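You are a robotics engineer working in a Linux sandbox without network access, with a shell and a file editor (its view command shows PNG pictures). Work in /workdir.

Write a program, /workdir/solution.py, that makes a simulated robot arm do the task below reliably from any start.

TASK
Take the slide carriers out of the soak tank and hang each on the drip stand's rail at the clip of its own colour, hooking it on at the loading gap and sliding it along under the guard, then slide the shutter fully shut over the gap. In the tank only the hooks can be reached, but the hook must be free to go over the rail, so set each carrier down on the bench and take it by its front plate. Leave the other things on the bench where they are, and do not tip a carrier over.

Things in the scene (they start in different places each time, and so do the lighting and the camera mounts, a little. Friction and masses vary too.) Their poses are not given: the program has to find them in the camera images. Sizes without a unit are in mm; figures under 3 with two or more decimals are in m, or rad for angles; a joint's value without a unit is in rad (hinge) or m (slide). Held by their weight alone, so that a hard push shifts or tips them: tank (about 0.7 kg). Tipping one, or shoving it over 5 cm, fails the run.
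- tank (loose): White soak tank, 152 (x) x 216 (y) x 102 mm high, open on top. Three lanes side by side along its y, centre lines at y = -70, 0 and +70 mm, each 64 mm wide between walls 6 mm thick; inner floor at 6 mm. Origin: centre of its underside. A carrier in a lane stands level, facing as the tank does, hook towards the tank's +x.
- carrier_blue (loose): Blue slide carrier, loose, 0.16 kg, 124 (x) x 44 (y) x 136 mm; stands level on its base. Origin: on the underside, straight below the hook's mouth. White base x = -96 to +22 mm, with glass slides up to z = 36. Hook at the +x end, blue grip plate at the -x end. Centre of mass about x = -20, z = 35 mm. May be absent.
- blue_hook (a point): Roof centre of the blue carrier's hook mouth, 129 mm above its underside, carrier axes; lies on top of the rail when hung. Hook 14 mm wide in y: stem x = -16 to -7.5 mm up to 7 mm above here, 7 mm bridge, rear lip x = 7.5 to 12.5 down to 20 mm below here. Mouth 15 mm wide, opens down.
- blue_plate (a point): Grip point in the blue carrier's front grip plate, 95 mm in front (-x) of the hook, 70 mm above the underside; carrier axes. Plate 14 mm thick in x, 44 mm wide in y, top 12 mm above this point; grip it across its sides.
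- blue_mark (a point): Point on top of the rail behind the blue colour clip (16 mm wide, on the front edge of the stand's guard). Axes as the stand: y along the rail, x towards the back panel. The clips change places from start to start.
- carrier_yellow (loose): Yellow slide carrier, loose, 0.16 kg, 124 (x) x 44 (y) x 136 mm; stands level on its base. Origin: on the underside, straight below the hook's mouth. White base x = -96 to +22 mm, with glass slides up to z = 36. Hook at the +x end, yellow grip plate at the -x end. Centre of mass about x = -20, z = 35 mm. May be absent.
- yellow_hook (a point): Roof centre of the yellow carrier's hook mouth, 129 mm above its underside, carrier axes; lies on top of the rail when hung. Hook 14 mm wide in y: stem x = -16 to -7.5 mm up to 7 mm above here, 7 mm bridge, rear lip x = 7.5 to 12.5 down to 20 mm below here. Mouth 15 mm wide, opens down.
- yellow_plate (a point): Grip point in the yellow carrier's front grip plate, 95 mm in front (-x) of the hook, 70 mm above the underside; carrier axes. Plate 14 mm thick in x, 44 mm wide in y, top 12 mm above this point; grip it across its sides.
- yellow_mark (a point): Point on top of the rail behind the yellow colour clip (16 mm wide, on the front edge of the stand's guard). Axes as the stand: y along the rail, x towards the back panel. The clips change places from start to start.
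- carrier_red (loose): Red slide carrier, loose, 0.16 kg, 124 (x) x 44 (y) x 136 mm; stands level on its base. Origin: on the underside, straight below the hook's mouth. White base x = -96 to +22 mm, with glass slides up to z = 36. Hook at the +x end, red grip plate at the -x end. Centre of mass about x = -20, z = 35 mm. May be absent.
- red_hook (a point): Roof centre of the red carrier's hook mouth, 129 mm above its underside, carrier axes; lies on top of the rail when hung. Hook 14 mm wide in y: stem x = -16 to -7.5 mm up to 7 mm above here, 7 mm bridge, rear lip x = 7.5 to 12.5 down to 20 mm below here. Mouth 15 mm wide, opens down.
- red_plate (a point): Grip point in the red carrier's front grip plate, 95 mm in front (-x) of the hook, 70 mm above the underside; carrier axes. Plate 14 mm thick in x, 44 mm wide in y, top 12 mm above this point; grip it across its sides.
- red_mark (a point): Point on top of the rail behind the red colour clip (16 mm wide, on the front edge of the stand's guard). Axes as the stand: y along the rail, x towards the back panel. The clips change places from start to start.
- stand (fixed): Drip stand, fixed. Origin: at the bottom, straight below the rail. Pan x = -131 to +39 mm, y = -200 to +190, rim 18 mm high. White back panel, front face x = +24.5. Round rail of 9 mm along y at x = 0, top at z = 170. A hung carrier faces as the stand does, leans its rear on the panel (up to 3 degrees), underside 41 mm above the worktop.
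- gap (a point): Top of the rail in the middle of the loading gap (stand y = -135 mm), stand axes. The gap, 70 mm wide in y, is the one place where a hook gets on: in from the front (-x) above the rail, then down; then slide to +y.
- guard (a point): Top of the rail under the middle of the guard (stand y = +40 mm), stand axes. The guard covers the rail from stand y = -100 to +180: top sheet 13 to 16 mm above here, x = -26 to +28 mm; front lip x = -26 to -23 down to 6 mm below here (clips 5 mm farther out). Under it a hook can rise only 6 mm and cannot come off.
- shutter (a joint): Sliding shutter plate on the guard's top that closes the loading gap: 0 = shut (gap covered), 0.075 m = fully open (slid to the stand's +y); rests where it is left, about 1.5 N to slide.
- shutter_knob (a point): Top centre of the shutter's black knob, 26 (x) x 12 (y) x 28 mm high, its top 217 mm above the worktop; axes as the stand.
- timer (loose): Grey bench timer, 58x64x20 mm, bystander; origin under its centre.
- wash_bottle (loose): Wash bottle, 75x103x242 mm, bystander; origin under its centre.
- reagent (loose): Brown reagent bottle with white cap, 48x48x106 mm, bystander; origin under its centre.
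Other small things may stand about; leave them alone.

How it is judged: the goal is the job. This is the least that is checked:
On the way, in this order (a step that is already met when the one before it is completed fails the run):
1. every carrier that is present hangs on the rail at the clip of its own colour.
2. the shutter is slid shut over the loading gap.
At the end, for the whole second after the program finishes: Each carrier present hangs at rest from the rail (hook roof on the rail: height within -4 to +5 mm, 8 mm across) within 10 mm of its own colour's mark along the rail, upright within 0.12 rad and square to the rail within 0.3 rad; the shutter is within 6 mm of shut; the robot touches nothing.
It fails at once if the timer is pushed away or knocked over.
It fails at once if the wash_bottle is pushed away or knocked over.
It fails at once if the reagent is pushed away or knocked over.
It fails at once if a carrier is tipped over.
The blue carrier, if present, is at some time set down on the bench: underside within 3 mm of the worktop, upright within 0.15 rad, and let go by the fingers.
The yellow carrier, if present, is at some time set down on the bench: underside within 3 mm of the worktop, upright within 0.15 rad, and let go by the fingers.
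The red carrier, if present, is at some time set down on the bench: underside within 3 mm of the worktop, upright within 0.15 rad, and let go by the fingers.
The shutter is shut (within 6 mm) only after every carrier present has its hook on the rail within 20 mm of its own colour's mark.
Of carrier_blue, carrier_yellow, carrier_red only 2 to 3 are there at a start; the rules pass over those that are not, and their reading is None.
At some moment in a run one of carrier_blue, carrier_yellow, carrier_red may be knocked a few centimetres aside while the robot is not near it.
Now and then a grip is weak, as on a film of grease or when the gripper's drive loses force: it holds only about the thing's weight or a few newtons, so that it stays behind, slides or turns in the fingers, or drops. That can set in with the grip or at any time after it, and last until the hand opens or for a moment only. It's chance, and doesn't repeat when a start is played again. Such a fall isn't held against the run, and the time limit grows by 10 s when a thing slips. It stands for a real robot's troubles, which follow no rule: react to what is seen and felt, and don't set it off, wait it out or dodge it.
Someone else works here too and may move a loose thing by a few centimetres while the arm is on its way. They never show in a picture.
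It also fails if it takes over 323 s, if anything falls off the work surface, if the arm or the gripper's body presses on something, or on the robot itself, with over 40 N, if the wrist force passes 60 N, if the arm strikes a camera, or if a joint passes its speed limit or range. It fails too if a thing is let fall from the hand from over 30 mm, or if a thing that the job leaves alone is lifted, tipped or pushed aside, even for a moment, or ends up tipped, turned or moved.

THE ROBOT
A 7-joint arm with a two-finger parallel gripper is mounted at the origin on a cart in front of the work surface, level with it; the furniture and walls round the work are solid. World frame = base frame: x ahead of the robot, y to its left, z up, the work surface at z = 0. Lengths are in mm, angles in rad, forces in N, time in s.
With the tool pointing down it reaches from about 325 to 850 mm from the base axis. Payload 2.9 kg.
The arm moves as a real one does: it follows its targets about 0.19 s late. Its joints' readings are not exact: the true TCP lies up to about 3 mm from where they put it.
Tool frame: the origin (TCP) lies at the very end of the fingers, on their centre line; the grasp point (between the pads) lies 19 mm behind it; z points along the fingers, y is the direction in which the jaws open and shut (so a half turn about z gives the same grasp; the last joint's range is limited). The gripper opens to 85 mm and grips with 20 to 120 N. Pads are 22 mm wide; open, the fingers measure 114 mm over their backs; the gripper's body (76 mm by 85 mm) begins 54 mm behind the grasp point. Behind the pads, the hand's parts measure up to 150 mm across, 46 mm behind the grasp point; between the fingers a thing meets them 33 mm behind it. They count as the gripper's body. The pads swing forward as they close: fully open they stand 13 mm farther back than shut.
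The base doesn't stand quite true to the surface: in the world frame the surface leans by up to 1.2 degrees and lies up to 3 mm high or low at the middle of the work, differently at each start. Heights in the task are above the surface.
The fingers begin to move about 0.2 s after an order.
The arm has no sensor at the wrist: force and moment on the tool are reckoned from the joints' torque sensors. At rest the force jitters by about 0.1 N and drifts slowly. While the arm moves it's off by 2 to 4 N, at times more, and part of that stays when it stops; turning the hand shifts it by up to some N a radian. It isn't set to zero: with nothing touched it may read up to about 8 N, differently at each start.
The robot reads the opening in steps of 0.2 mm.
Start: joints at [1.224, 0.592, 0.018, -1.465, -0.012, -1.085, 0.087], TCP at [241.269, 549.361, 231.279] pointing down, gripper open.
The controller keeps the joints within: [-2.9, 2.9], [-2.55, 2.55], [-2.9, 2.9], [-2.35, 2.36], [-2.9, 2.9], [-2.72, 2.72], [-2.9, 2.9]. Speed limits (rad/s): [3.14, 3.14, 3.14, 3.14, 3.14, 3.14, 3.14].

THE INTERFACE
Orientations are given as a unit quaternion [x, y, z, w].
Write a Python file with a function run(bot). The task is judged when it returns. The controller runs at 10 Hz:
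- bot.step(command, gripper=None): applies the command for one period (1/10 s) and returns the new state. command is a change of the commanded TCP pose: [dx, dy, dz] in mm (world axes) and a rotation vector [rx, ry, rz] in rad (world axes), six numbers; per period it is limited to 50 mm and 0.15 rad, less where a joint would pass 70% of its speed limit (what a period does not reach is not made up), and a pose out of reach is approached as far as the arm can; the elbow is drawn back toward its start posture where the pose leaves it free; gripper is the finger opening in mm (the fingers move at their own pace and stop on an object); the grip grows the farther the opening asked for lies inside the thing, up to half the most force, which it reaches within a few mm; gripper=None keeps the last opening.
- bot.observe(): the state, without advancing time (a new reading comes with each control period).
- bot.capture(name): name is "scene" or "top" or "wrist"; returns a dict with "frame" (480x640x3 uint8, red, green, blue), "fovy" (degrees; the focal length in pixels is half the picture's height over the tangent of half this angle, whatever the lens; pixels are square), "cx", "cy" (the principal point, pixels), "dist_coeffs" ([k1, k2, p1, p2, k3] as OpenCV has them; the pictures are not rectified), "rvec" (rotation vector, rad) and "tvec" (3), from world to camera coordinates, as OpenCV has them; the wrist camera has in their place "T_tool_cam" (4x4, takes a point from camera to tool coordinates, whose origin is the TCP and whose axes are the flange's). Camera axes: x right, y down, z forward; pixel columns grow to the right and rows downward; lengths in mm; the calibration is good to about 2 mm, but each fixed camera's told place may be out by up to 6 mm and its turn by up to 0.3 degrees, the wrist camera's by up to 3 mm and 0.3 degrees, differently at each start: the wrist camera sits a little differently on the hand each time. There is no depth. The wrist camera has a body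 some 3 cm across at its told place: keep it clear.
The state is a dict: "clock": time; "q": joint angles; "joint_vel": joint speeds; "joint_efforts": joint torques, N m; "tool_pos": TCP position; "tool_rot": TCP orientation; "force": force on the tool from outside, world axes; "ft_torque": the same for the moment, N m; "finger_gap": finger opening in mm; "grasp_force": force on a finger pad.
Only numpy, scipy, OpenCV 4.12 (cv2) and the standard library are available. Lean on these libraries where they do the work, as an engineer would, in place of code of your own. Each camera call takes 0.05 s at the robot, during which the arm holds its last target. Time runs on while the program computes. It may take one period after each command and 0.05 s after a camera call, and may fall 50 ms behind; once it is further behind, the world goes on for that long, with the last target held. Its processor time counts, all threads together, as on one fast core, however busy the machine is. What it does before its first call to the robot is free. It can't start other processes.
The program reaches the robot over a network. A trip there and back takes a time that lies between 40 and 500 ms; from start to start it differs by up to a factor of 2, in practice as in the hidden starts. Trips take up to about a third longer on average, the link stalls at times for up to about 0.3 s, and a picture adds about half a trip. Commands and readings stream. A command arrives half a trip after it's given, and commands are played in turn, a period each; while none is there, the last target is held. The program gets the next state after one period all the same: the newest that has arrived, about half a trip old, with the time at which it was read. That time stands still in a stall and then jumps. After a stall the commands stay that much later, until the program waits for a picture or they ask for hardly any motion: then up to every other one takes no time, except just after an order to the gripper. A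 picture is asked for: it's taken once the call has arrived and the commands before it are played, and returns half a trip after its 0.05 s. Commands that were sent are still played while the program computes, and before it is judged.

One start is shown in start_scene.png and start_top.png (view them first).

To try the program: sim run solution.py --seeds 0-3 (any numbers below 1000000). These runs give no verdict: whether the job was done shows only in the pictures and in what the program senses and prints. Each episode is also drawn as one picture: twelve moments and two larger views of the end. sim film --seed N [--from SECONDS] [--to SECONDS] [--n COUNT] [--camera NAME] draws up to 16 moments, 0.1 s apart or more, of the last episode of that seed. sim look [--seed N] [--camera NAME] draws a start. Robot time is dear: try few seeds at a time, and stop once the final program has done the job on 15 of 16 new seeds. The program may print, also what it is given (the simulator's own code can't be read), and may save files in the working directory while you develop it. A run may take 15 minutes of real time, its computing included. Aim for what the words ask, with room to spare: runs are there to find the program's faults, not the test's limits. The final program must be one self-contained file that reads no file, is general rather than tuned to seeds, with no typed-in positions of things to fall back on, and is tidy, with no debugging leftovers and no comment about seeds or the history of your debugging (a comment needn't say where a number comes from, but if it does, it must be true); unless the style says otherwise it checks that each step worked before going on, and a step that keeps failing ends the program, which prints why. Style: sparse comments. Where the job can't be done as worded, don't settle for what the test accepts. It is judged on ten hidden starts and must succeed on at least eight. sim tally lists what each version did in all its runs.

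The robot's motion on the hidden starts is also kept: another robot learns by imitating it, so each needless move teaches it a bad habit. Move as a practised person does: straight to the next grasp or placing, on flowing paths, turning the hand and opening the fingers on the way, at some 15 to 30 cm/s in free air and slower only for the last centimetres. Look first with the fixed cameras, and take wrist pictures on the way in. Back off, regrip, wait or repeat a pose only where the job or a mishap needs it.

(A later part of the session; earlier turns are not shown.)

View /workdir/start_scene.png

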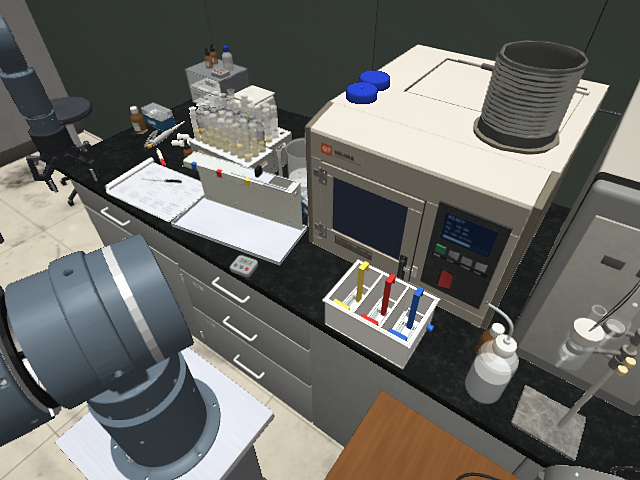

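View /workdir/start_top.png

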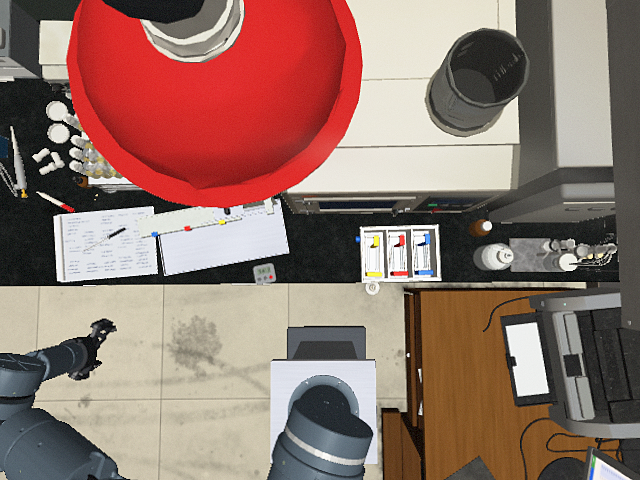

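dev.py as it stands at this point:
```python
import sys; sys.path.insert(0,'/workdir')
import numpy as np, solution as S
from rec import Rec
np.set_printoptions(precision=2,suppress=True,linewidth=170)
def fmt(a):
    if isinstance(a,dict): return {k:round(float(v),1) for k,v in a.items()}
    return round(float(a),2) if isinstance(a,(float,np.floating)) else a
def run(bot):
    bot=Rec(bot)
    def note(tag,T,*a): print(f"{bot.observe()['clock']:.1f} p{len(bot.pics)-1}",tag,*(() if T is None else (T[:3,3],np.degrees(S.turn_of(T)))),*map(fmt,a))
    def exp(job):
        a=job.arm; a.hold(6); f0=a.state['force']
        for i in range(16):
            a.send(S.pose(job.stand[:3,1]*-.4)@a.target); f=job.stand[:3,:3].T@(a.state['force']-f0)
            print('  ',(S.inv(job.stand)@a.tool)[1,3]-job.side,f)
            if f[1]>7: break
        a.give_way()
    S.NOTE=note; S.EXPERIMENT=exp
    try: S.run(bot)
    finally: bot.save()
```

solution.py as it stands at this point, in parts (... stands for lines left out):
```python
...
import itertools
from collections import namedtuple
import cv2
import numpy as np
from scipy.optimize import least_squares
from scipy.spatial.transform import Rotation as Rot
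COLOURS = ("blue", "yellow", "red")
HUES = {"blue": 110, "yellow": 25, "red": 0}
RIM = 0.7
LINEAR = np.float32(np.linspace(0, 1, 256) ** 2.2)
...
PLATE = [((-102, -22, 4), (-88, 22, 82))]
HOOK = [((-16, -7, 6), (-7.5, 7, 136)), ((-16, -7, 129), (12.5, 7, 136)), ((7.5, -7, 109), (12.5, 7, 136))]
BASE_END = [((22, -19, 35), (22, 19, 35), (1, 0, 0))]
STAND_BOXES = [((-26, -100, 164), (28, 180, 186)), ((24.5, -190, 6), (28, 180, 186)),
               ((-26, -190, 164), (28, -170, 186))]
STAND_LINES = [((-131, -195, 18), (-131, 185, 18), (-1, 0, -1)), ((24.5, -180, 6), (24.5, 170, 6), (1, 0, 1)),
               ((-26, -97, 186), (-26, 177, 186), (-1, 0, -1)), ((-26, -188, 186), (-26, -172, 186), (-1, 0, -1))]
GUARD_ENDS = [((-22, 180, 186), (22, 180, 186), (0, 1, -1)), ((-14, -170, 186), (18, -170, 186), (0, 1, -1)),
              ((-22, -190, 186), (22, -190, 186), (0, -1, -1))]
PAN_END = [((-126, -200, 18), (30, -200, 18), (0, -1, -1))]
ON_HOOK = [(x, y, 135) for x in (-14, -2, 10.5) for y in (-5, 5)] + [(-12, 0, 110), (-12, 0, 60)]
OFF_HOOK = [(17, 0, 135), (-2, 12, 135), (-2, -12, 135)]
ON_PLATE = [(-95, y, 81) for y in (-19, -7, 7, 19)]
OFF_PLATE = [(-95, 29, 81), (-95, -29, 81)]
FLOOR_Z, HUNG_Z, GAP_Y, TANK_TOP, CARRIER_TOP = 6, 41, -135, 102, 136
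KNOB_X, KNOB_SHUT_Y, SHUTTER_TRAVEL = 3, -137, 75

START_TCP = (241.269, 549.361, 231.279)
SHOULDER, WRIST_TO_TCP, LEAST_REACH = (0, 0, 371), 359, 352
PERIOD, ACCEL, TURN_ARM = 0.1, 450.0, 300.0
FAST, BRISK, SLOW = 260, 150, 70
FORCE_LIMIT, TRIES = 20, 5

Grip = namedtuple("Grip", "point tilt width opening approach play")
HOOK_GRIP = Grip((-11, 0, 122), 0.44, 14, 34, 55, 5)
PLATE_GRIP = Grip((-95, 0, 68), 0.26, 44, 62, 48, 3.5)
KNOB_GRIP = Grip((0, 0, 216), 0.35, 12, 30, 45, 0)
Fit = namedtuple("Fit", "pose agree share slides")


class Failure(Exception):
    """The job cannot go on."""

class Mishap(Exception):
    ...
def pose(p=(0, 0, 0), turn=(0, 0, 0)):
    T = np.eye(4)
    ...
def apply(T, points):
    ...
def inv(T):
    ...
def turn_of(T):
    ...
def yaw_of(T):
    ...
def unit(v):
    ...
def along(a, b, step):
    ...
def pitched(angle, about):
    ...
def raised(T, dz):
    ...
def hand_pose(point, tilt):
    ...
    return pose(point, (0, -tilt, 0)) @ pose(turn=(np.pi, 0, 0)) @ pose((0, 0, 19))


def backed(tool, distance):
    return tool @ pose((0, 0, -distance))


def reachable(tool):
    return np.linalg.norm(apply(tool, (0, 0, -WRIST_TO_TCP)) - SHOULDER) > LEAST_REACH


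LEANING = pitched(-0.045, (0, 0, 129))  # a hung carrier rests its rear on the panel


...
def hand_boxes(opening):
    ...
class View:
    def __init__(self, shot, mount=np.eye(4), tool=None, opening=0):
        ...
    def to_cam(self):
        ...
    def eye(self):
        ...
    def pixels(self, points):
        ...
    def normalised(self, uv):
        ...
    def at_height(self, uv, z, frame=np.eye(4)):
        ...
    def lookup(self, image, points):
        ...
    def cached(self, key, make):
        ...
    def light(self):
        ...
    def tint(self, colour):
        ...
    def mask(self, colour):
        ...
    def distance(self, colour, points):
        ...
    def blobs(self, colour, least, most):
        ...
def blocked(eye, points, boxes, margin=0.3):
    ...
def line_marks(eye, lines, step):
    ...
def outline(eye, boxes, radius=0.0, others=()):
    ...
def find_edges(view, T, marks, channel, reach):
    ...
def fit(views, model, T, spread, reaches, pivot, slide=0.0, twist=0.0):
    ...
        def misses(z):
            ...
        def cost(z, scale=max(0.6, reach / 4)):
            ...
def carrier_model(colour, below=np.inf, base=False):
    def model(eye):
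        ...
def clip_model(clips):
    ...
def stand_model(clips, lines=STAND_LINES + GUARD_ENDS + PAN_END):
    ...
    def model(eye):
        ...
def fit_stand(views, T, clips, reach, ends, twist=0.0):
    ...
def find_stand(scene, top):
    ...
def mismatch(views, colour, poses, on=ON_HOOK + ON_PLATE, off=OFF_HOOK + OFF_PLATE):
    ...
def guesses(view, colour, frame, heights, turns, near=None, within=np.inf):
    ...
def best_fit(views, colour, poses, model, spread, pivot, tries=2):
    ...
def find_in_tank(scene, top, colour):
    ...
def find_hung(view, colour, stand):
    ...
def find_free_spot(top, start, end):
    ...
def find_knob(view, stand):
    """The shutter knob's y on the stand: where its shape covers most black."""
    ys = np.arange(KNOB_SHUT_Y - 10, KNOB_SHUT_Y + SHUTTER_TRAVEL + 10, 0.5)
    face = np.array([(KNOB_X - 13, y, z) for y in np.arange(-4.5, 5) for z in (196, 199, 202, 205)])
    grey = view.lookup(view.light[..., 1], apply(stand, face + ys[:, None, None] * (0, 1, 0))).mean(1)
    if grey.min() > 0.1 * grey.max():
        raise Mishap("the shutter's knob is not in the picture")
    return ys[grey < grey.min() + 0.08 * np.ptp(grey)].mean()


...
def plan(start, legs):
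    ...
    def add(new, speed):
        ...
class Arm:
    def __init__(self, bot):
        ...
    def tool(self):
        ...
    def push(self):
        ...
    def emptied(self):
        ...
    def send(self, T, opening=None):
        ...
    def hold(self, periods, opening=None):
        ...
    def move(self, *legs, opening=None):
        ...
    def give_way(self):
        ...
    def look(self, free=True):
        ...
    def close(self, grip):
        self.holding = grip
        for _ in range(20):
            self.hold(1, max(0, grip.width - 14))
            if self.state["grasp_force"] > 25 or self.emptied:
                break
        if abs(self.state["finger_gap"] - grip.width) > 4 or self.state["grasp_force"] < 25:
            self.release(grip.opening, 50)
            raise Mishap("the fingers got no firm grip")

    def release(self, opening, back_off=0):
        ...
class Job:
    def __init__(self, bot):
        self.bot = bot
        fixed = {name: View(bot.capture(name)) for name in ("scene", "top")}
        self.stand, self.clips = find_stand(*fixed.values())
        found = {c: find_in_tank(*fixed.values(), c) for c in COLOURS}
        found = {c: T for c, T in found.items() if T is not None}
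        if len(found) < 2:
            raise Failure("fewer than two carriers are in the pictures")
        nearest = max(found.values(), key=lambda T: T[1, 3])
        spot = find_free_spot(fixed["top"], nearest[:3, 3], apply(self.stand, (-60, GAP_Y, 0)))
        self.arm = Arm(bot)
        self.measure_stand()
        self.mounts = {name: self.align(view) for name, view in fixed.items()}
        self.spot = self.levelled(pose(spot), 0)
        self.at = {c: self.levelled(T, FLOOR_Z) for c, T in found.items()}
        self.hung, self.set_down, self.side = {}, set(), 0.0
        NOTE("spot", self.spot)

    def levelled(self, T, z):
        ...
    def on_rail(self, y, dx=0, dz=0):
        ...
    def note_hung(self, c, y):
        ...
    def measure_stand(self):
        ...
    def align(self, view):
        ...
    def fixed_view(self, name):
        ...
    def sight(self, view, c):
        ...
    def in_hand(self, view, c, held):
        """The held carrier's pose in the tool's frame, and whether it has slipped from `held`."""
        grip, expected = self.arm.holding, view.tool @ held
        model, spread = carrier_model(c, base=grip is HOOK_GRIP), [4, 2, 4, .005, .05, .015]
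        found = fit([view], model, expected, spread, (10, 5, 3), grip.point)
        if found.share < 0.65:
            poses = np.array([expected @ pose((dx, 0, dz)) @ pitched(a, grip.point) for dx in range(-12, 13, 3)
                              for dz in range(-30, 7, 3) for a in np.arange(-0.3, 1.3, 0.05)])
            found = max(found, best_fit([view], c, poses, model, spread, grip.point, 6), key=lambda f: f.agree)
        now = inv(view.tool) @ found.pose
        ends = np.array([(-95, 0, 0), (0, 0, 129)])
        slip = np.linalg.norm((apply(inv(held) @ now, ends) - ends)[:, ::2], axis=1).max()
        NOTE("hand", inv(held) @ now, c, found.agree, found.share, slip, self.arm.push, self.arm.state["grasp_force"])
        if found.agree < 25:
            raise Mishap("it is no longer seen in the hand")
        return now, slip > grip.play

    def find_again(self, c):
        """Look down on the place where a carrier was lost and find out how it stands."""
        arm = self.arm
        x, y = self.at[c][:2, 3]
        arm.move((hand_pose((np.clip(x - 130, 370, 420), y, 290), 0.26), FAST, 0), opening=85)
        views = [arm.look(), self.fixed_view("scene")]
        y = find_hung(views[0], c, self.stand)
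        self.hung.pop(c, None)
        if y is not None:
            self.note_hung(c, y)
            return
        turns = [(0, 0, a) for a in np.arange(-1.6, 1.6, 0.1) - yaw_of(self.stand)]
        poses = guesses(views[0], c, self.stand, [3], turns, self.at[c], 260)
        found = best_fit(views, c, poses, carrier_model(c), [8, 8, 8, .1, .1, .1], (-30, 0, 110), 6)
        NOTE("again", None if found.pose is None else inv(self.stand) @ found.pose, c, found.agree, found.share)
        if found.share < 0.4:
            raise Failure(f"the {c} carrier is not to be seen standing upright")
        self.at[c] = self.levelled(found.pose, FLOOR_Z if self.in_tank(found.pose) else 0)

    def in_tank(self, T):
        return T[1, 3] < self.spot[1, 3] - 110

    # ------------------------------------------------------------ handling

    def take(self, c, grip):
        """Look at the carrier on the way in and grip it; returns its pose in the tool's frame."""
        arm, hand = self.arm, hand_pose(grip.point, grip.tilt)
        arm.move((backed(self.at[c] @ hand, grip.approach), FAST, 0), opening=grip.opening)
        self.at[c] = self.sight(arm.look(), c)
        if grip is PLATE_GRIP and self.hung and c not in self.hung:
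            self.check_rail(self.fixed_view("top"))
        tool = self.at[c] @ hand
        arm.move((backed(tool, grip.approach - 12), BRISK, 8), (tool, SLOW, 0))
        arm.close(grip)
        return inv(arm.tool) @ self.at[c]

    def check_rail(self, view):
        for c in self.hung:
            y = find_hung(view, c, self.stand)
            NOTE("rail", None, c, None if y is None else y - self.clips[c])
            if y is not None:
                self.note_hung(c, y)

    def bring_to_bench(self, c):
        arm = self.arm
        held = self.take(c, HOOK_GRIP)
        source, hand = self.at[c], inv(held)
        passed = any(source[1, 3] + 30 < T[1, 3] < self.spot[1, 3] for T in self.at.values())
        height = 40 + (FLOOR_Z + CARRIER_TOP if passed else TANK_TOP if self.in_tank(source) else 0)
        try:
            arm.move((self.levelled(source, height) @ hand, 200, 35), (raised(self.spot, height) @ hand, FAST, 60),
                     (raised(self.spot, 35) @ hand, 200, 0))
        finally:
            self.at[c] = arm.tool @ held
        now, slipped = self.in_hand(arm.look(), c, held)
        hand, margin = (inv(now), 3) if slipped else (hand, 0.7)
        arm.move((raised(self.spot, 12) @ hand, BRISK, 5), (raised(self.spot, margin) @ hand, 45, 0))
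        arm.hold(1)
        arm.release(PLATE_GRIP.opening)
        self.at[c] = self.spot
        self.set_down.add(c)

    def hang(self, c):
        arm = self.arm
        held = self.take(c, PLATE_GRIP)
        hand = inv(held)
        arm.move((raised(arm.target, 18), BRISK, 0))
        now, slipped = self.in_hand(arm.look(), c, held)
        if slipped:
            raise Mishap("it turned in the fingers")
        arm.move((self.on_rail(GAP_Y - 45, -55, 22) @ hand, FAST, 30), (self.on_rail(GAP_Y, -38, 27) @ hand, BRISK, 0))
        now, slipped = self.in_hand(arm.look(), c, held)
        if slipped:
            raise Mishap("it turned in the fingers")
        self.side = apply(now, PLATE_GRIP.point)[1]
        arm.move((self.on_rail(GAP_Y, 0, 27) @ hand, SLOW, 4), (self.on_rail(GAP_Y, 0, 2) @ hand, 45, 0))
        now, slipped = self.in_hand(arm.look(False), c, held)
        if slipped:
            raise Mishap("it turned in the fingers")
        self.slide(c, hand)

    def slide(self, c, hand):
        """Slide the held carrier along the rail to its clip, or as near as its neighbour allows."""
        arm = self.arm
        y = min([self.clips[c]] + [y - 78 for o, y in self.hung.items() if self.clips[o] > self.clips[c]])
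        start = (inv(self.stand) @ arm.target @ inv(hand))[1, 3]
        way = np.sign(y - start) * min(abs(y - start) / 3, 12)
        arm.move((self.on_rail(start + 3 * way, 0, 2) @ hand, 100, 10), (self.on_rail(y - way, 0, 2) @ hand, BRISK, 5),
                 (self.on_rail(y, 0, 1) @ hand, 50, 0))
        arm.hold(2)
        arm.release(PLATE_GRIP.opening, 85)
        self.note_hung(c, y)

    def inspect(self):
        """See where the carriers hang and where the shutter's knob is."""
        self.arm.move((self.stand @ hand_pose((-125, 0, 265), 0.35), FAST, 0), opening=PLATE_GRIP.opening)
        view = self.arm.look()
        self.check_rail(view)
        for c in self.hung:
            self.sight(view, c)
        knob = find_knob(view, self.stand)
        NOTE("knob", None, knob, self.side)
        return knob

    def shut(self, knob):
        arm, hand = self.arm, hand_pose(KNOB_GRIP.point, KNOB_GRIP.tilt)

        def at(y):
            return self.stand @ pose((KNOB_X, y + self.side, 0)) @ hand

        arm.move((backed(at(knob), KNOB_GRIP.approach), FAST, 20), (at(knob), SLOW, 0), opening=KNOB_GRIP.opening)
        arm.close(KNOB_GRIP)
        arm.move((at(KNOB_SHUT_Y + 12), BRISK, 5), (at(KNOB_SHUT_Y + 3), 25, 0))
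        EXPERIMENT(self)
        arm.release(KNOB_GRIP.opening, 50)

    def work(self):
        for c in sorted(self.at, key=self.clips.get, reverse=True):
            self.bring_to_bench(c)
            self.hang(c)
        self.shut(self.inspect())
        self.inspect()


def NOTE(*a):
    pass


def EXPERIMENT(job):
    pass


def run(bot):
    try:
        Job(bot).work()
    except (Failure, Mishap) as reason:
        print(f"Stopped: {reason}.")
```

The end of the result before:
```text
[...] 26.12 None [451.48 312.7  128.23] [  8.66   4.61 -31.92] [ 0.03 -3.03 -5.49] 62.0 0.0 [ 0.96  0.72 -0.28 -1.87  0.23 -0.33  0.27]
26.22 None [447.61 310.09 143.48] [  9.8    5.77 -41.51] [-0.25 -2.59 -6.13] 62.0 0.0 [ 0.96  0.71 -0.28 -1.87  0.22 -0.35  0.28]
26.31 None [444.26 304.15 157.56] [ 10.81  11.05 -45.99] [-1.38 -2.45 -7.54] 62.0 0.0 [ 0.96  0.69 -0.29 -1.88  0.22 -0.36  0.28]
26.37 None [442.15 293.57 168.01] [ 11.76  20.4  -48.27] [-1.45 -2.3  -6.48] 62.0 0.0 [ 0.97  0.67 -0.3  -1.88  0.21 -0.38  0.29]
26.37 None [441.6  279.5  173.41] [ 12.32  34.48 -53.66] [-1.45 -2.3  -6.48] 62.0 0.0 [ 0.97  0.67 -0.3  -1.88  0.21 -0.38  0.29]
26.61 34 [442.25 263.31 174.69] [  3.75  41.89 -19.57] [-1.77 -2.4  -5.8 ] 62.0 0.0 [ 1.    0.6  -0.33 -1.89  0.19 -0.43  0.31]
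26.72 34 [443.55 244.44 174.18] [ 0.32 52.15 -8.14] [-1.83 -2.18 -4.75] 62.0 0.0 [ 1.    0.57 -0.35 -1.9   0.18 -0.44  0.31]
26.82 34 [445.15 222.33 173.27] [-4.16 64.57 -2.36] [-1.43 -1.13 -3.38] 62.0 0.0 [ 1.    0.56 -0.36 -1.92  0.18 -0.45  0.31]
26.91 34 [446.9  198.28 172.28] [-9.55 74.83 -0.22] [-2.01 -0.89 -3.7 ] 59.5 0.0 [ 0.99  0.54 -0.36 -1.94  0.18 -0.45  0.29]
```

```bash
cd /workdir; python3 - <<'E'
s=open('solution.py').read()
def sub(a,b,new):
    global s
    i=s.index(a); j=s.index(b,i) if b else len(s); s=s[:i]+new+s[j:]
def rep(a,b):
    global s
    assert a in s,a
    s=s.replace(a,b)
rep("RIM = 0.7","RIM = 0.8")
rep("KNOB_GRIP = Grip((0, 0, 216), 0.35, 12, 30, 45, 0)","RAIL_GRIP = Grip((-95, 0, 84), 0.26, 44, 55, 36, 3.5)\nKNOB_GRIP = Grip((3, 0, 217), 0.35, 12, 30, 45, 0)")
rep("KNOB_X, KNOB_SHUT_Y, SHUTTER_TRAVEL = 3, -137, 75","KNOB_SHUT_Y, SHUTTER_TRAVEL = -137, 75")
rep("(KNOB_X - 13, y, z)","(-10, y, z)")
rep('''        self.holding = grip
        for _ in range(20):
            self.hold(1, max(0, grip.width - 14))
''','''        """Grip; the hand rises a little as the pads swing forward."""
        self.holding, start = grip, self.target
        for i in range(20):
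            self.send(backed(start, 0.6 * (i > 1)), grip.width - 14)
''')
rep("self.hung, self.set_down, self.side = {}, set(), 0.0","self.hung, self.side = {}, 0.0")
sub("    def find_again",None,'''    def find_again(self, c):
        """Look down on the place where a carrier was lost and find out how it stands."""
        arm, (x, y) = self.arm, self.at[c][:2, 3]
        arm.move((hand_pose((np.clip(x - 130, 375, 420), y, 300), 0.26), FAST, 0), opening=85)
        views = [arm.look(), self.fixed_view("scene")]
        turns = [(0, 0, a) for a in np.arange(-1.6, 1.6, 0.13) - yaw_of(self.stand)]
        poses = guesses(views[0], c, self.stand, [3, HUNG_Z, TANK_TOP], turns, self.at[c], 240)
        found = best_fit(views, c, poses, carrier_model(c), [8, 8, 15, .2, .2, .1], (-30, 0, 110), 8)
        NOTE("again", None if found.pose is None else inv(self.stand) @ found.pose, c, found.agree, found.share)
        if found.share < 0.35 or found.pose[2, 2] < 0.8:
            raise Failure(f"the {c} carrier is not to be seen standing upright")
        self.hung.pop(c, None)
        self.at[c], local = found.pose, inv(self.stand) @ found.pose
        if self.is_hooked(found.pose):
            self.note_hung(c, apply(local, ROOF)[1])
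        elif local[2, 2] > 0.998 and local[2, 3] < 15:
            self.at[c] = self.levelled(found.pose, FLOOR_Z * (self.in_tank(found.pose) or self.in_pan(found.pose)))

    def check_rail(self, view):
        for c in self.hung:
            y = find_hung(view, c, self.stand)
            NOTE("rail", None, c, None if y is None else y - self.clips[c])
            if y is not None:
                self.note_hung(c, y)

    def in_tank(self, T):
        return T[1, 3] < self.spot[1, 3] - 110

    def in_pan(self, T):
        return (inv(self.stand) @ T)[1, 3] > -215

    def is_hooked(self, T):
        x, _, z = apply(inv(self.on_rail(0)) @ T, ROOF) - ROOF
        return abs(x) < 6 and -6 < z < 9

    def plate_is_free(self, c):
        T = self.at[c]
        roomy = T[1, 3] > self.spot[1, 3] - 50 and abs(yaw_of(T)) < 0.6 and T[2, 2] > 0.99
        return self.in_pan(T) or roomy and reachable(T @ self.hand(PLATE_GRIP), 8)

    # ------------------------------------------------------------ handling

    def hand(self, grip):
        return hand_pose(np.add(grip.point, (0, self.side, 0)), grip.tilt)

    def take(self, c, grip):
        """Look at the carrier on the way in and grip it; returns its pose in the tool's frame."""
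        arm = self.arm
        while not reachable(self.at[c] @ self.hand(grip), 8) and grip.tilt > 0:
            grip = grip._replace(tilt=grip.tilt - 0.04)
        arm.move((backed(self.at[c] @ self.hand(grip), grip.approach), FAST, 0), opening=grip.opening)
        self.at[c] = self.sight(arm.look(), c)
        if grip.width == PLATE_GRIP.width and self.hung and c not in self.hung:
            self.check_rail(self.fixed_view("top"))
        tool = self.at[c] @ self.hand(grip)
        arm.move((backed(tool, grip.approach - 12), BRISK, 8), (tool, SLOW, 0))
        arm.close(grip)
        return inv(arm.tool) @ self.at[c]

    def bring_to_bench(self, c):
        arm = self.arm
        held = self.take(c, HOOK_GRIP)
        source, hand = self.at[c], inv(held)
        passed = any(source[1, 3] + 30 < T[1, 3] < self.spot[1, 3] for T in self.at.values())
        height = 40 + max(FLOOR_Z + CARRIER_TOP if passed else TANK_TOP * self.in_tank(source), source[2, 3])
        try:
            arm.move((self.levelled(source, height) @ hand, 200, 35), (raised(self.spot, height) @ hand, FAST, 60),
                     (raised(self.spot, 35) @ hand, 200, 0))
            now, slipped = self.in_hand(arm.look(), c, held)
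            hand, margin = (inv(now), 3) if slipped else (hand, 0.7)
            arm.move((raised(self.spot, 12) @ hand, BRISK, 5), (raised(self.spot, margin) @ hand, 45, 0))
        finally:
            self.at[c] = arm.tool @ held
        arm.hold(1)
        arm.release(PLATE_GRIP.opening)
        self.at[c] = self.spot

    def hang(self, c):
        """Take the carrier by its plate and hook it on in the gap, checking the grip at each stop."""
        arm = self.arm
        held = self.take(c, PLATE_GRIP)
        y = (inv(self.stand) @ self.at[c])[1, 3]
        front = self.on_rail(y, -55, -15) if self.in_pan(self.at[c]) else self.on_rail(GAP_Y - 45, -55, 22)
        stages = ([(self.levelled(self.at[c], (inv(self.stand) @ self.at[c])[2, 3] + 18), BRISK, 0)],
                  [(front, FAST, 30), (self.on_rail(GAP_Y, -38, 27), BRISK, 0)],
                  [(self.on_rail(GAP_Y, 0, 27), SLOW, 4), (self.on_rail(GAP_Y, 0, 2), 45, 0)])
        try:
            for legs in stages:
                arm.move(*((T @ inv(held), speed, radius) for T, speed, radius in legs))
                now, slipped = self.in_hand(arm.look(free=legs is not stages[-1]), c, held)
                if slipped:
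                    held = now
                    raise Mishap("it turned in the fingers")
                self.side = apply(now, PLATE_GRIP.point)[1]
                held[1] = now[1]
                held[:3, :3] = Rot.from_matrix(held[:3, :3]).as_matrix()
                if legs is stages[1]: EXPERIMENT(self, "gap", c, held, now)
            if np.linalg.norm(arm.push) > 8:
                raise Mishap("the hook did not go over the rail")
        except Mishap:
            if not arm.emptied and not self.is_hooked(arm.tool @ held):
                self.put_back(c, held, carried=legs is not stages[0])
            elif arm.holding:
                self.at[c] = arm.tool @ held
            raise
        self.slide(c, held)

    def put_back(self, c, held, carried):
        """Stand the held carrier down again; if it has turned in the fingers, the bench levels it."""
        arm, place = self.arm, self.spot if carried else self.at[c]
        down = place @ hand_pose(apply(inv(held), (0, 0, -19)), arm.holding.tilt)
        sunk = inv(place) @ down @ held
        sink, legs = max(0, -apply(sunk, [(22, 0, 0), (-102, 0, 0)])[:, 2].min()), []
        if carried:
            x, y, z = (inv(self.stand) @ arm.target)[:3, 3]
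            top = max(z, HUNG_Z + 27 + (inv(place) @ down)[2, 3] if sink < 5 else 0)
            touch = pose(place[:3, 0] * np.clip(120 * (turn_of(sunk)[1] - 0.45), 0, 30)) @ raised(down, sink)
            legs = [(raised(arm.target, top - z), SLOW, 3),
                    (self.stand @ pose((min(-165 - x, 0), 0, top - z + 10)) @ inv(self.stand) @ arm.target, BRISK, 10),
                    (raised(touch, 35), 200, 20), (touch, SLOW, 3), (raised(down, 0.7 * sink + 2), 35, 10)]
        try:
            arm.move(*legs, (raised(down, 2), 35, 0))
        finally:
            self.at[c] = arm.tool @ inv(down) @ place
        arm.release(PLATE_GRIP.opening)
        self.at[c] = place

    def slide(self, c, held):
        """Slide the held carrier along the rail to its clip, or as near as its neighbours allow."""
        arm, hand = self.arm, inv(held)
        start = apply(inv(self.stand) @ arm.target @ held, ROOF)[1]
        others = [y for o, y in self.hung.items() if o != c]
        y = np.clip(self.clips[c], max([y + 76 for y in others if y < start], default=-np.inf),
                    min([y - 76 for y in others if y > start], default=np.inf))
        way = np.clip((y - start) / 5, -12, 12)
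        try:
            arm.move((self.on_rail(start + 3 * way, 0, 2) @ hand, 100, 10), (self.on_rail(y - way, 0, 2) @ hand, BRISK, 5),
                     (self.on_rail(y, 0, 1) @ hand, 50, 0))
        finally:
            self.note_hung(c, apply(inv(self.stand) @ arm.target @ held, ROOF)[1])
        arm.hold(2)
        EXPERIMENT(self, "mark", c, held, held)
        arm.release(arm.holding.opening, 85)

    def recover(self, c):
        """Let go, and look for the carrier unless it was stood down in a known place."""
        arm = self.arm
        if arm.holding:
            low = (inv(self.stand) @ self.at[c])[2, 3] < 25 or self.is_hooked(self.at[c])
            if not (arm.emptied or low):
                raise Failure(f"the {c} carrier is stuck in the hand")
            arm.release(arm.holding.opening)
        elif self.just_released:
            return
        arm.way_out = [(backed(arm.target, 70), BRISK, 30)]
        self.find_again(c)

    def shut(self, knob):
        """Push the knob home with the inside of one finger."""
        arm, grip = self.arm, KNOB_GRIP

        def pushing(y):
            return self.stand @ pose((0, y - (grip.opening - grip.width) / 2, 0)) @ self.hand(grip)

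        arm.move((backed(pushing(knob + 7), grip.approach), FAST, 20), (pushing(knob + 7), SLOW, 6),
                 (pushing(min(knob, KNOB_SHUT_Y + 12)), 110, 5), (pushing(KNOB_SHUT_Y + 3), 20, 0), opening=grip.opening)
        arm.hold(2)
        EXPERIMENT(self, "knob", None, None, None)
        arm.way_out = [(backed(pushing(KNOB_SHUT_Y + 5), 50), BRISK, 20)]

    def inspect(self):
        """See where the carriers hang; returns where the shutter's knob is."""
        self.arm.move((self.stand @ hand_pose((-130, 0, 265), 0.35), FAST, 0))
        view = self.arm.look()
        self.check_rail(view)
        for c in self.hung:
            self.subject = c
            self.note_hung(c, apply(inv(self.stand) @ self.sight(view, c), ROOF)[1])
        self.subject = None
        knob = find_knob(view, self.stand)
        NOTE("knob", None, knob, self.side, {c: y - self.clips[c] for c, y in self.hung.items()})
        return knob

    # ------------------------------------------------------------ the order of work

    def advance(self):
        """Do the next thing that is needed; returns whether the job is done."""
        order = sorted(self.at, key=self.clips.get, reverse=True)
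        for c in order:
            self.subject = c
            if c not in self.hung:
                if not self.plate_is_free(c):
                    self.bring_to_bench(c)
                self.hang(c)
            elif self.hung[c] < min(self.clips.values()) - 15 or c == self.interrupted:
                self.slide(c, self.take(c, RAIL_GRIP))
            self.interrupted = None if c == self.interrupted else self.interrupted
        self.subject = None
        knob = self.inspect()
        strays = [c for c in order if self.hung[c] < self.clips[c] - 5]
        strays += [c for c in reversed(order) if self.hung[c] > self.clips[c] + 5]
        for c in strays:
            print(f"The {c} carrier hangs {self.hung[c] - self.clips[c]:+.0f} mm from its clip; sliding it back.")
            self.subject = c
            self.slide(c, self.take(c, RAIL_GRIP))
        if not strays and knob > KNOB_SHUT_Y + 3.5:
            self.shut(knob)
            return False
        return not strays

    def work(self):
        mishaps, self.subject, self.interrupted = {}, None, None
        for _ in range(20):
            try:
                if self.advance():
                    return
            except Mishap as mishap:
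                c = self.interrupted = self.subject
                what = f"the {c} carrier" if c else "the shutter"
                mishaps[c] = mishaps.get(c, 0) + 1
                if mishaps[c] == TRIES:
                    raise Failure(f"{what} keeps going wrong: {mishap}")
                print(f"Trouble with {what}: {mishap}; trying again.")
                self.just_released = str(mishap) in ("it turned in the fingers", "the fingers got no firm grip")
                if c:
                    self.recover(c)
                else:
                    self.arm.way_out = [(backed(self.arm.target, 50), BRISK, 20)]
        raise Failure("the carriers and the shutter do not stay in place")


def NOTE(*a):
    pass


def EXPERIMENT(*a):
    pass


def run(bot):
    try:
        Job(bot).work()
        print("All carriers hang at their clips and the shutter is shut.")
    except (Failure, Mishap) as reason:
        print(f"Stopped: {reason}.")
''')
rep('''def reachable(tool):
    return np.linalg.norm(apply(tool, (0, 0, -WRIST_TO_TCP)) - SHOULDER) > LEAST_REACH''','''def reachable(tool, slack):
    return np.linalg.norm(apply(tool, (0, 0, -WRIST_TO_TCP)) - SHOULDER) > LEAST_REACH - slack''')
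rep("FLOOR_Z, HUNG_Z,","ROOF = (0, 0, 129)\nFLOOR_Z, HUNG_Z,")
rep("base=grip is HOOK_GRIP","base=grip.width == HOOK_GRIP.width")
open('solution.py','w').write(s)
d=open('dev.py').read()
i=d.index("    def exp");j=d.index("    S.NOTE=")
open('devx.py','w').write(d[:i]+'''    done=set()
    def exp(job,tag,c,held,now):
        a=job.arm
        if tag in done: return
        done.add(tag)
        def creep(d,n,lim):
            a.hold(6); f0=a.state['force']; rows=[]
            for i in range(n):
                a.send(S.pose(job.stand[:3,:3]@d)@a.target); f=job.stand[:3,:3].T@(a.state['force']-f0)
                if held is None: rows.append(np.r_[(S.inv(job.stand)@a.tool)[1,3]-job.side+9,f])
                else: rows.append(np.r_[[(S.apply(S.inv(job.on_rail(0))@a.tool@h,S.ROOF)-S.ROOF)@np.abs(S.unit(np.array(d))) for h in (held,now)],f])
                if f@S.unit(np.array(d))<-lim: break
            print(tag,d); print(np.array(rows[-6:]))
        at=lambda y,x,z:(job.on_rail(y,x,z)@S.inv(held),50,2)
        if tag=='gap':
            a.move(at(-135,0,27)); creep((.3,0,0),24,3); a.move(at(-135,0,27),at(-135,0,2.5)); creep((0,0,-.3),24,3); a.move(at(-135,0,27),at(-135,-38,27))
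        if tag=='mark':
            y=job.hung[c]; a.move(at(y,0,2.5)); creep((.3,0,0),24,3); a.move(at(y,0,2.5)); creep((0,0,-.3),24,3); a.move(at(y,0,1))
        if tag=='knob': creep((0,-.3,0),30,5); a.move((S.pose(job.stand[:3,1]*3)@a.target,30,0))
'''+d[j:])
open('dev.py','w').write(d[:i]+d[j:].replace("; S.EXPERIMENT=exp",""))
E
sim run devx.py --seeds 3-4
```

```text
seed 3: ran (123.61 s, 3.71 s of it while the program computed)
  peaks (forces smoothed over 0.04 s; joint_speed as a share of its limit): {'wrist_N': 32.28, 'joint_speed': 0.54}; upsets: ['carrier_red knocked at 34.5 s']
  printed:
    0.4 p1 tank blue 0.24
    0.6 p1 tank yellow 0.14
    0.6 p1 tank red 0.16
    5.5 p3 stand [583.72 321.88   2.02] [ 0.33 -1.03  5.89] 824 0.98 {'blue': 144.3, 'yellow': 41.2, 'red': -54.3} [ 0.03 -0.05  0.31]
    5.5 p3 spot [534.75  -3.85  -1.  ] [ 0.38 -1.02  0.  ]
    8.7 p4 sight [-1.54 -1.33  0.  ] [ 0.   -0.   -1.65] blue 95 0.87
    14.3 p5 hand [ 1.26  1.05 -1.12] [ 0.24 -0.   -1.11] blue 89 0.91 1.69 [0. 0. 0.] 58.42
    17.4 p6 sight [ 0.61 -0.5  -0.  ] [ 0.  -0.   0.2] blue 129 0.83
    19.8 p7 hand [0.7  0.36 0.71] [0.16 0.39 0.36] blue 165 0.97 1.73 [0. 0. 0.] 61.24
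    21.8 p8 hand [ 0.7  -0.02  0.66] [0.08 0.43 0.18] blue 167 0.98 1.8 [0. 0. 0.] 61.31
    gap (0.3, 0, 0)
    [[ 0.88  2.56  0.64  0.46 -0.82]
     [ 1.6   3.27  0.37  0.62 -0.72]
     [ 2.11  3.79  0.03  0.74 -0.64]
     [ 2.19  3.86 -1.08  0.68 -0.38]
     [ 2.26  3.94 -2.23  0.78 -0.03]
     [ 2.32  4.   -3.2   0.89  0.21]]
    gap (0, 0, -0.3)
    [[ 0.38  1.04 -0.14 -0.04 -0.12]
     [ 0.22  0.87 -0.28 -0.13 -0.07]
     [ 0.03  0.69 -0.47 -0.29  0.66]
     [-0.15  0.51 -0.81 -0.32  1.54]
     [-0.32  0.33 -1.   -0.43  2.4 ]
     [-0.5   0.16 -1.16 -0.39  3.22]]
    31.0 p9 hand [ 0.7  -0.03  0.47] [0.05 0.3  0.06] blue 165 0.98 1.44 [0.99 1.28 0.56] 61.33
    mark (0.3, 0, 0)
    [[-0.37 -0.37  0.1   0.05  0.15]
     [-0.11 -0.11  0.02 -0.13  0.13]
     [ 0.81  0.81 -0.47 -0.51  0.28]
     [ 0.97  0.97 -1.75 -0.81  0.6 ]
     [ 1.07  1.07 -2.91 -0.79  0.82]
     [ 1.16  1.16 -4.49 -0.76  1.38]]
    mark (0, 0, -0.3)
    [[ 1.05  1.05 -0.02 -0.25  0.63]
     [ 1.02  1.02  0.23 -0.1   0.97]
     [ 0.57  0.57  0.41 -0.03  1.22]
     [ 0.45  0.45  0.51  0.12  2.2 ]
     [ 0.31  0.31 -0.03 -0.29  2.79]
     [ 0.15  0.15  0.29 -0.39  3.67]]
    42.3 p10 sight [-1.39 -1.58  0.  ] [ 0.    0.   -1.68] yellow 100 0.93
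    46.9 p11 hand [ 1.35  0.44 -0.68] [ 0.21  0.1  -0.58] yellow 93 0.95 1.71 [0. 0. 0.] 60.29
    49.9 p12 sight [ 1.27 -0.4   0.  ] [0.   0.   0.48] yellow 151 0.97
    50.0 p13 rail blue None
    52.6 p14 hand [0.69 0.41 0.53] [0.18 0.38 0.07] yellow 165 0.97 1.63 [0. 0. 0.] 61.58
    54.5 p15 hand [0.66 0.02 0.61] [0.09 0.51 0.1 ] yellow 167 0.97 1.91 [0. 0. 0.] 61.49
    56.4 p16 hand [ 0.63 -0.04  0.48] [ 0.05  0.44 -0.04] yellow 167 0.98 1.69 [0.81 0.62 0.21] 61.53
    62.8 p17 sight [-3.96  8.82 -0.  ] [ 0.    0.   -4.56] red 94 0.88
    67.9 p18 hand [ 0.62  1.29 -0.86] [ 0.24 -0.02 -0.81] red 90 0.93 1.09 [0. 0. 0.] 58.6
    70.8 p19 sight [ 0.65 -0.78  0.  ] [ 0.   -0.    0.26] red 152 0.97
    71.0 p20 rail blue None
    71.0 p20 rail yellow None
    Trouble with the red carrier: the hand met an obstacle; trying again.
    76.4 p22 again [ -80.08 -318.17    2.16] [ 0.06 -0.56 -5.27] red 140 0.9
    78.3 p23 sight [-1.48 -1.67  0.  ] [ 0.   -0.   -0.26] red 160 0.98
    78.5 p24 rail blue None
    78.5 p24 rail yellow None
    80.9 p25 hand [0.42 0.29 0.48] [0.18 0.31 0.14] red 165 0.97 1.23 [0. 0. 0.] 61.4
    82.9 p26 hand [ 0.43 -0.    0.39] [0.09 0.36 0.08] red 166 0.98 1.31 [0. 0. 0.] 61.44
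    84.9 p27 hand [0.4  0.01 0.34] [ 0.08  0.29 -0.01] red 164 0.97 1.12 [1.55 1.18 1.79] 61.52
    88.6 p28 rail blue None
    88.6 p28 rail yellow -0.23
    88.6 p28 rail red -0.24
    88.6 p28 sight [ -2.17 -21.48   0.02] [ 0.06  0.68 -4.16] blue 31 0.37
    Trouble with the blue carrier: it is not where it was; trying again.
    91.5 p30 again [  3.15 144.92  38.88] [-1.01 -0.39  0.54] blue 87 0.5
    93.6 p31 sight [-3.77 -2.19 -0.02] [0.03 2.05 0.14] blue 83 0.74
    98.1 p32 rail yellow -1.73
    98.1 p32 rail red -1.24
    98.1 p32 rail blue None
    98.1 p32 sight [ 0.36  3.15 -0.04] [ 0.22 -0.09 -0.03] yellow 56 0.85
    98.2 p32 sight [-0.06 -3.39  0.  ] [-0.1   0.21 -0.1 ] red 57 0.86
    98.2 p32 sight [ -2.18 -18.54   0.03] [ 0.11  0.65 -3.83] blue 31 0.37
    Trouble with the blue carrier: it is not where it was; trying again.
    101.2 p34 again [  1.86 146.51  38.67] [-0.16 -0.93  0.31] blue 92 0.54
    102.9 p35 sight [-3.24 -1.14 -0.04] [0.21 1.22 0.05] blue 78 0.72
    Trouble with the blue carrier: the hand met an obstacle; trying again.
    107.8 p37 again [  8.78 149.98  11.52] [ 0.94 -6.05 -1.94] blue 78 0.52
    109.9 p38 sight [-2.83 -1.17 -0.  ] [-0.  0.  4.] blue 75 0.45
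    110.0 p39 rail yellow None
    110.0 p39 rail red -9.24
    Trouble with the blue carrier: the hand met an obstacle; trying again.
    115.8 p41 again [  4.67 147.28  38.52] [ 0.51 -1.06  0.01] blue 85 0.5
    117.6 p42 sight [-3.59  0.55  0.05] [ 0.03  1.84 -0.02] blue 81 0.74
    122.2 p43 rail yellow -1.23
    122.2 p43 rail red -1.24
    122.2 p43 rail blue None
    122.2 p43 sight [ 0.18  3.19 -0.05] [ 0.25 -0.06  0.02] yellow 54 0.82
    122.2 p43 sight [-0.06 -2.86  0.02] [-0.06  0.19 -0.05] red 57 0.86
    122.2 p43 sight [ -2.52 -16.41   0.02] [ 0.11  0.71 -3.39] blue 32 0.38
    Stopped: the blue carrier keeps going wrong: it is not where it was.
    saved 4
seed 4: ran (128.5 s, 3.01 s of it while the program computed)
  peaks (forces smoothed over 0.04 s; joint_speed as a share of its limit): {'wrist_N': 19.29, 'joint_speed': 0.38}
  printed:
    0.6 p1 tank blue 0.82
    0.6 p1 tank yellow 0.8
    0.6 p1 tank red 0.9
    5.6 p3 stand [573.7  320.19  -0.31] [-0.18  0.72 13.53] 804 0.95 {'blue': 142.2, 'yellow': 42.0, 'red': -51.1} [0.02 0.07 0.13]
    5.6 p3 spot [533.6  -14.81   1.69] [-0.26  0.69  0.  ]
    8.9 p4 sight [ 2.56 -1.75 -0.  ] [ 0.    0.   -1.04] blue 97 0.9
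    14.5 p5 hand [ 0.37  2.53 -2.62] [ 0.09  0.09 -0.82] blue 90 0.94 2.68 [0. 0. 0.] 60.18
    17.6 p6 sight [-0.91  0.32 -0.  ] [-0.    0.   -0.21] blue 128 0.81
    20.1 p7 hand [ 0.35  0.52 -0.92] [0.23 0.51 0.11] blue 163 0.96 1.76 [0. 0. 0.] 61.08
    22.1 p8 hand [ 0.33  0.03 -0.9 ] [0.13 0.61 0.05] blue 163 0.96 1.93 [0. 0. 0.] 61.17
    gap (0.3, 0, 0)
    [[ 1.44  3.14  0.02  0.27  0.31]
     [ 1.56  3.26  0.01  0.28  0.24]
     [ 1.82  3.52 -0.6   0.24 -0.09]
     [ 3.04  4.74 -1.22  0.24  0.15]
     [ 3.1   4.8  -2.46  0.31  0.66]
     [ 3.16  4.86 -4.6   0.41  1.39]]
    gap (0, 0, -0.3)
    [[ 3.91  3.01 -0.32 -0.65 -0.08]
     [ 3.65  2.75 -0.35 -0.52 -0.05]
     [ 3.32  2.42 -0.5  -0.55 -0.05]
     [ 2.99  2.08 -0.66 -0.35 -0.08]
     [ 2.68  1.78 -0.41 -0.04 -0.04]
     [ 2.38  1.48 -0.52 -0.08 -0.06]]
    32.8 p9 hand [ 0.32  0.05 -0.94] [ 0.12  0.55 -0.  ] blue 166 0.98 1.81 [-0.2   0.22 -1.82] 61.17
    mark (0.3, 0, 0)
    [[ 0.69  0.69 -0.22  0.4  -0.42]
     [ 1.02  1.02 -0.46  0.18 -0.62]
     [ 1.15  1.15 -0.69  0.17 -0.58]
     [ 1.15  1.15 -0.69  0.17 -0.58]
     [ 1.62  1.62 -1.95  0.17 -0.2 ]
     [ 1.69  1.69 -5.09 -0.24  0.59]]
    mark (0, 0, -0.3)
    [[1.35 1.35 0.48 0.17 1.12]
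     [1.04 1.04 0.36 0.71 1.01]
     [1.12 1.12 0.54 0.58 0.93]
     [0.85 0.85 0.44 0.5  1.5 ]
     [0.77 0.77 0.44 0.76 2.17]
     [0.65 0.65 0.72 0.98 3.02]]
    44.9 p10 sight [ 1.7 -4.5 -0. ] [-0.  -0.  -0.7] yellow 94 0.88
    49.6 p11 hand [ 0.38  0.24 -1.69] [ 0.12  0.17 -0.48] yellow 93 0.95 1.86 [0. 0. 0.] 59.23
    52.6 p12 sight [-0.48 -0.96 -0.  ] [-0.   -0.    0.11] yellow 151 0.95
    52.8 p13 rail blue -2.22
    55.2 p14 hand [ -2.2   -0.15 -18.53] [ 0.19  0.26 -0.17] yellow 174 0.94 18.6 [0. 0. 0.] 6.24
    Trouble with the yellow carrier: it turned in the fingers; trying again.
    57.1 p15 sight [-2.29 -0.67 -0.  ] [-0.    0.   -0.37] yellow 156 0.95
    57.3 p16 rail blue -3.72
    59.8 p17 hand [ 0.44  0.55 -1.36] [0.28 0.28 0.12] yellow 167 0.98 1.74 [0. 0. 0.] 61.11
    61.8 p18 hand [ 0.42  0.04 -1.08] [0.14 0.46 0.11] yellow 166 0.97 1.82 [0. 0. 0.] 61.17
    63.7 p19 hand [ 0.4   0.02 -1.09] [0.1  0.43 0.03] yellow 165 0.96 1.75 [0.86 1.02 1.62] 61.21
    70.1 p20 sight [ 1.81 -3.04  0.  ] [-0.   -0.   -0.42] red 96 0.88
    75.5 p21 hand [ 0.87  1.25 -2.57] [ 0.11  0.1  -0.62] red 92 0.95 2.79 [0. 0. 0.] 58.49
    78.5 p22 sight [ 0.13 -0.15 -0.  ] [-0.   -0.    0.03] red 146 0.92
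    78.7 p23 rail blue -2.22
    78.7 p23 rail yellow -5.52
    81.2 p24 hand [ 0.31  0.44 -0.54] [0.26 0.48 0.19] red 164 0.96 1.5 [0. 0. 0.] 61.14
    83.2 p25 hand [ 0.35 -0.08 -0.94] [0.1  0.45 0.01] red 163 0.96 1.67 [0. 0. 0.] 61.22
    85.1 p26 hand [ 0.33  0.02 -1.03] [ 0.08  0.37 -0.04] red 167 0.98 1.56 [0.9  1.88 2.34] 61.27
    88.7 p27 rail blue None
    88.7 p27 rail yellow -3.13
    88.7 p27 rail red -2.39
    88.7 p27 sight [ -0.85 -24.49   0.  ] [-0.02  0.28 -4.46] blue 31 0.37
    Trouble with the blue carrier: it is not where it was; trying again.
    91.8 p29 again [  2.45 143.14  41.46] [ 0.21 -0.14 -0.17] blue 85 0.5
    93.7 p30 sight [-1.18  0.52 -0.05] [0.21 0.98 0.26] blue 70 0.62
    98.3 p31 rail yellow -2.52
    98.3 p31 rail red -2.39
    98.3 p31 rail blue None
    98.3 p31 sight [ 0.19  2.7  -0.02] [0.26 0.06 0.38] yellow 55 0.83
    98.3 p31 sight [-1.11 -0.94 -0.03] [-0.03  0.61 -0.17] red 60 0.9
    98.3 p31 sight [ -1.52 -25.16   0.01] [-0.01  0.3  -3.02] blue 32 0.39
    Trouble with the blue carrier: it is not where it was; trying again.
    101.6 p33 again [  0.98 141.64  39.98] [-0.63  0.37  0.32] blue 86 0.5
    103.5 p34 sight [-4.36 -1.57 -0.21] [ 0.13  1.98 -0.08] blue 89 0.79
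    107.9 p35 rail yellow -2.52
    107.9 p35 rail red -2.89
    107.9 p35 rail blue None
    107.9 p35 sight [ 0.05  2.52 -0.01] [0.26 0.28 0.4 ] yellow 55 0.83
    107.9 p35 sight [-0.96 -0.61 -0.02] [-0.01  0.67 -0.14] red 60 0.9
    107.9 p35 sight [ -1.58 -26.27  -0.  ] [-0.05  0.43 -3.49] blue 30 0.36
    Trouble with the blue carrier: it is not where it was; trying again.
    111.2 p37 again [  1.56 146.14  41.85] [ 1.49 -0.13 -0.6 ] blue 86 0.51
    113.3 p38 sight [-4.62  0.49 -0.24] [ 0.27  2.8  -0.07] blue 95 0.85
    117.5 p39 rail yellow -2.02
    117.5 p39 rail red -1.89
    117.5 p39 rail blue None
    117.5 p39 sight [ 0.05  2.04 -0.01] [0.27 0.25 0.39] yellow 56 0.85
    117.6 p39 sight [-0.95 -1.62 -0.02] [-0.01  0.64 -0.18] red 60 0.9
    117.6 p39 sight [ -1.59 -24.92   0.01] [-0.    0.39 -3.5 ] blue 31 0.37
    Trouble with the blue carrier: it is not where it was; trying again.
    120.7 p41 again [  4.11 145.58  43.08] [ 1.79 -2.61 -0.61] blue 84 0.51
    122.6 p42 sight [-3.83  1.45 -0.35] [ 0.39  1.77 -0.06] blue 82 0.75
    127.0 p43 rail yellow -2.02
    127.0 p43 rail red -1.89
    127.0 p43 rail blue None
    127.0 p43 sight [ 0.2   2.15 -0.02] [0.27 0.16 0.4 ] yellow 55 0.83
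    127.1 p43 sight [-0.98 -1.5  -0.02] [-0.01  0.67 -0.16] red 60 0.9
    127.1 p43 sight [ -1.47 -26.82   0.  ] [-0.03  0.36 -3.78] blue 31 0.37
    Stopped: the blue carrier keeps going wrong: it is not where it was.
    saved 5
seed 3 drawn, picture: /workdir/pics/film_8_3.png
seed 4 drawn, picture: /workdir/pics/film_8_4.png
2 run
```

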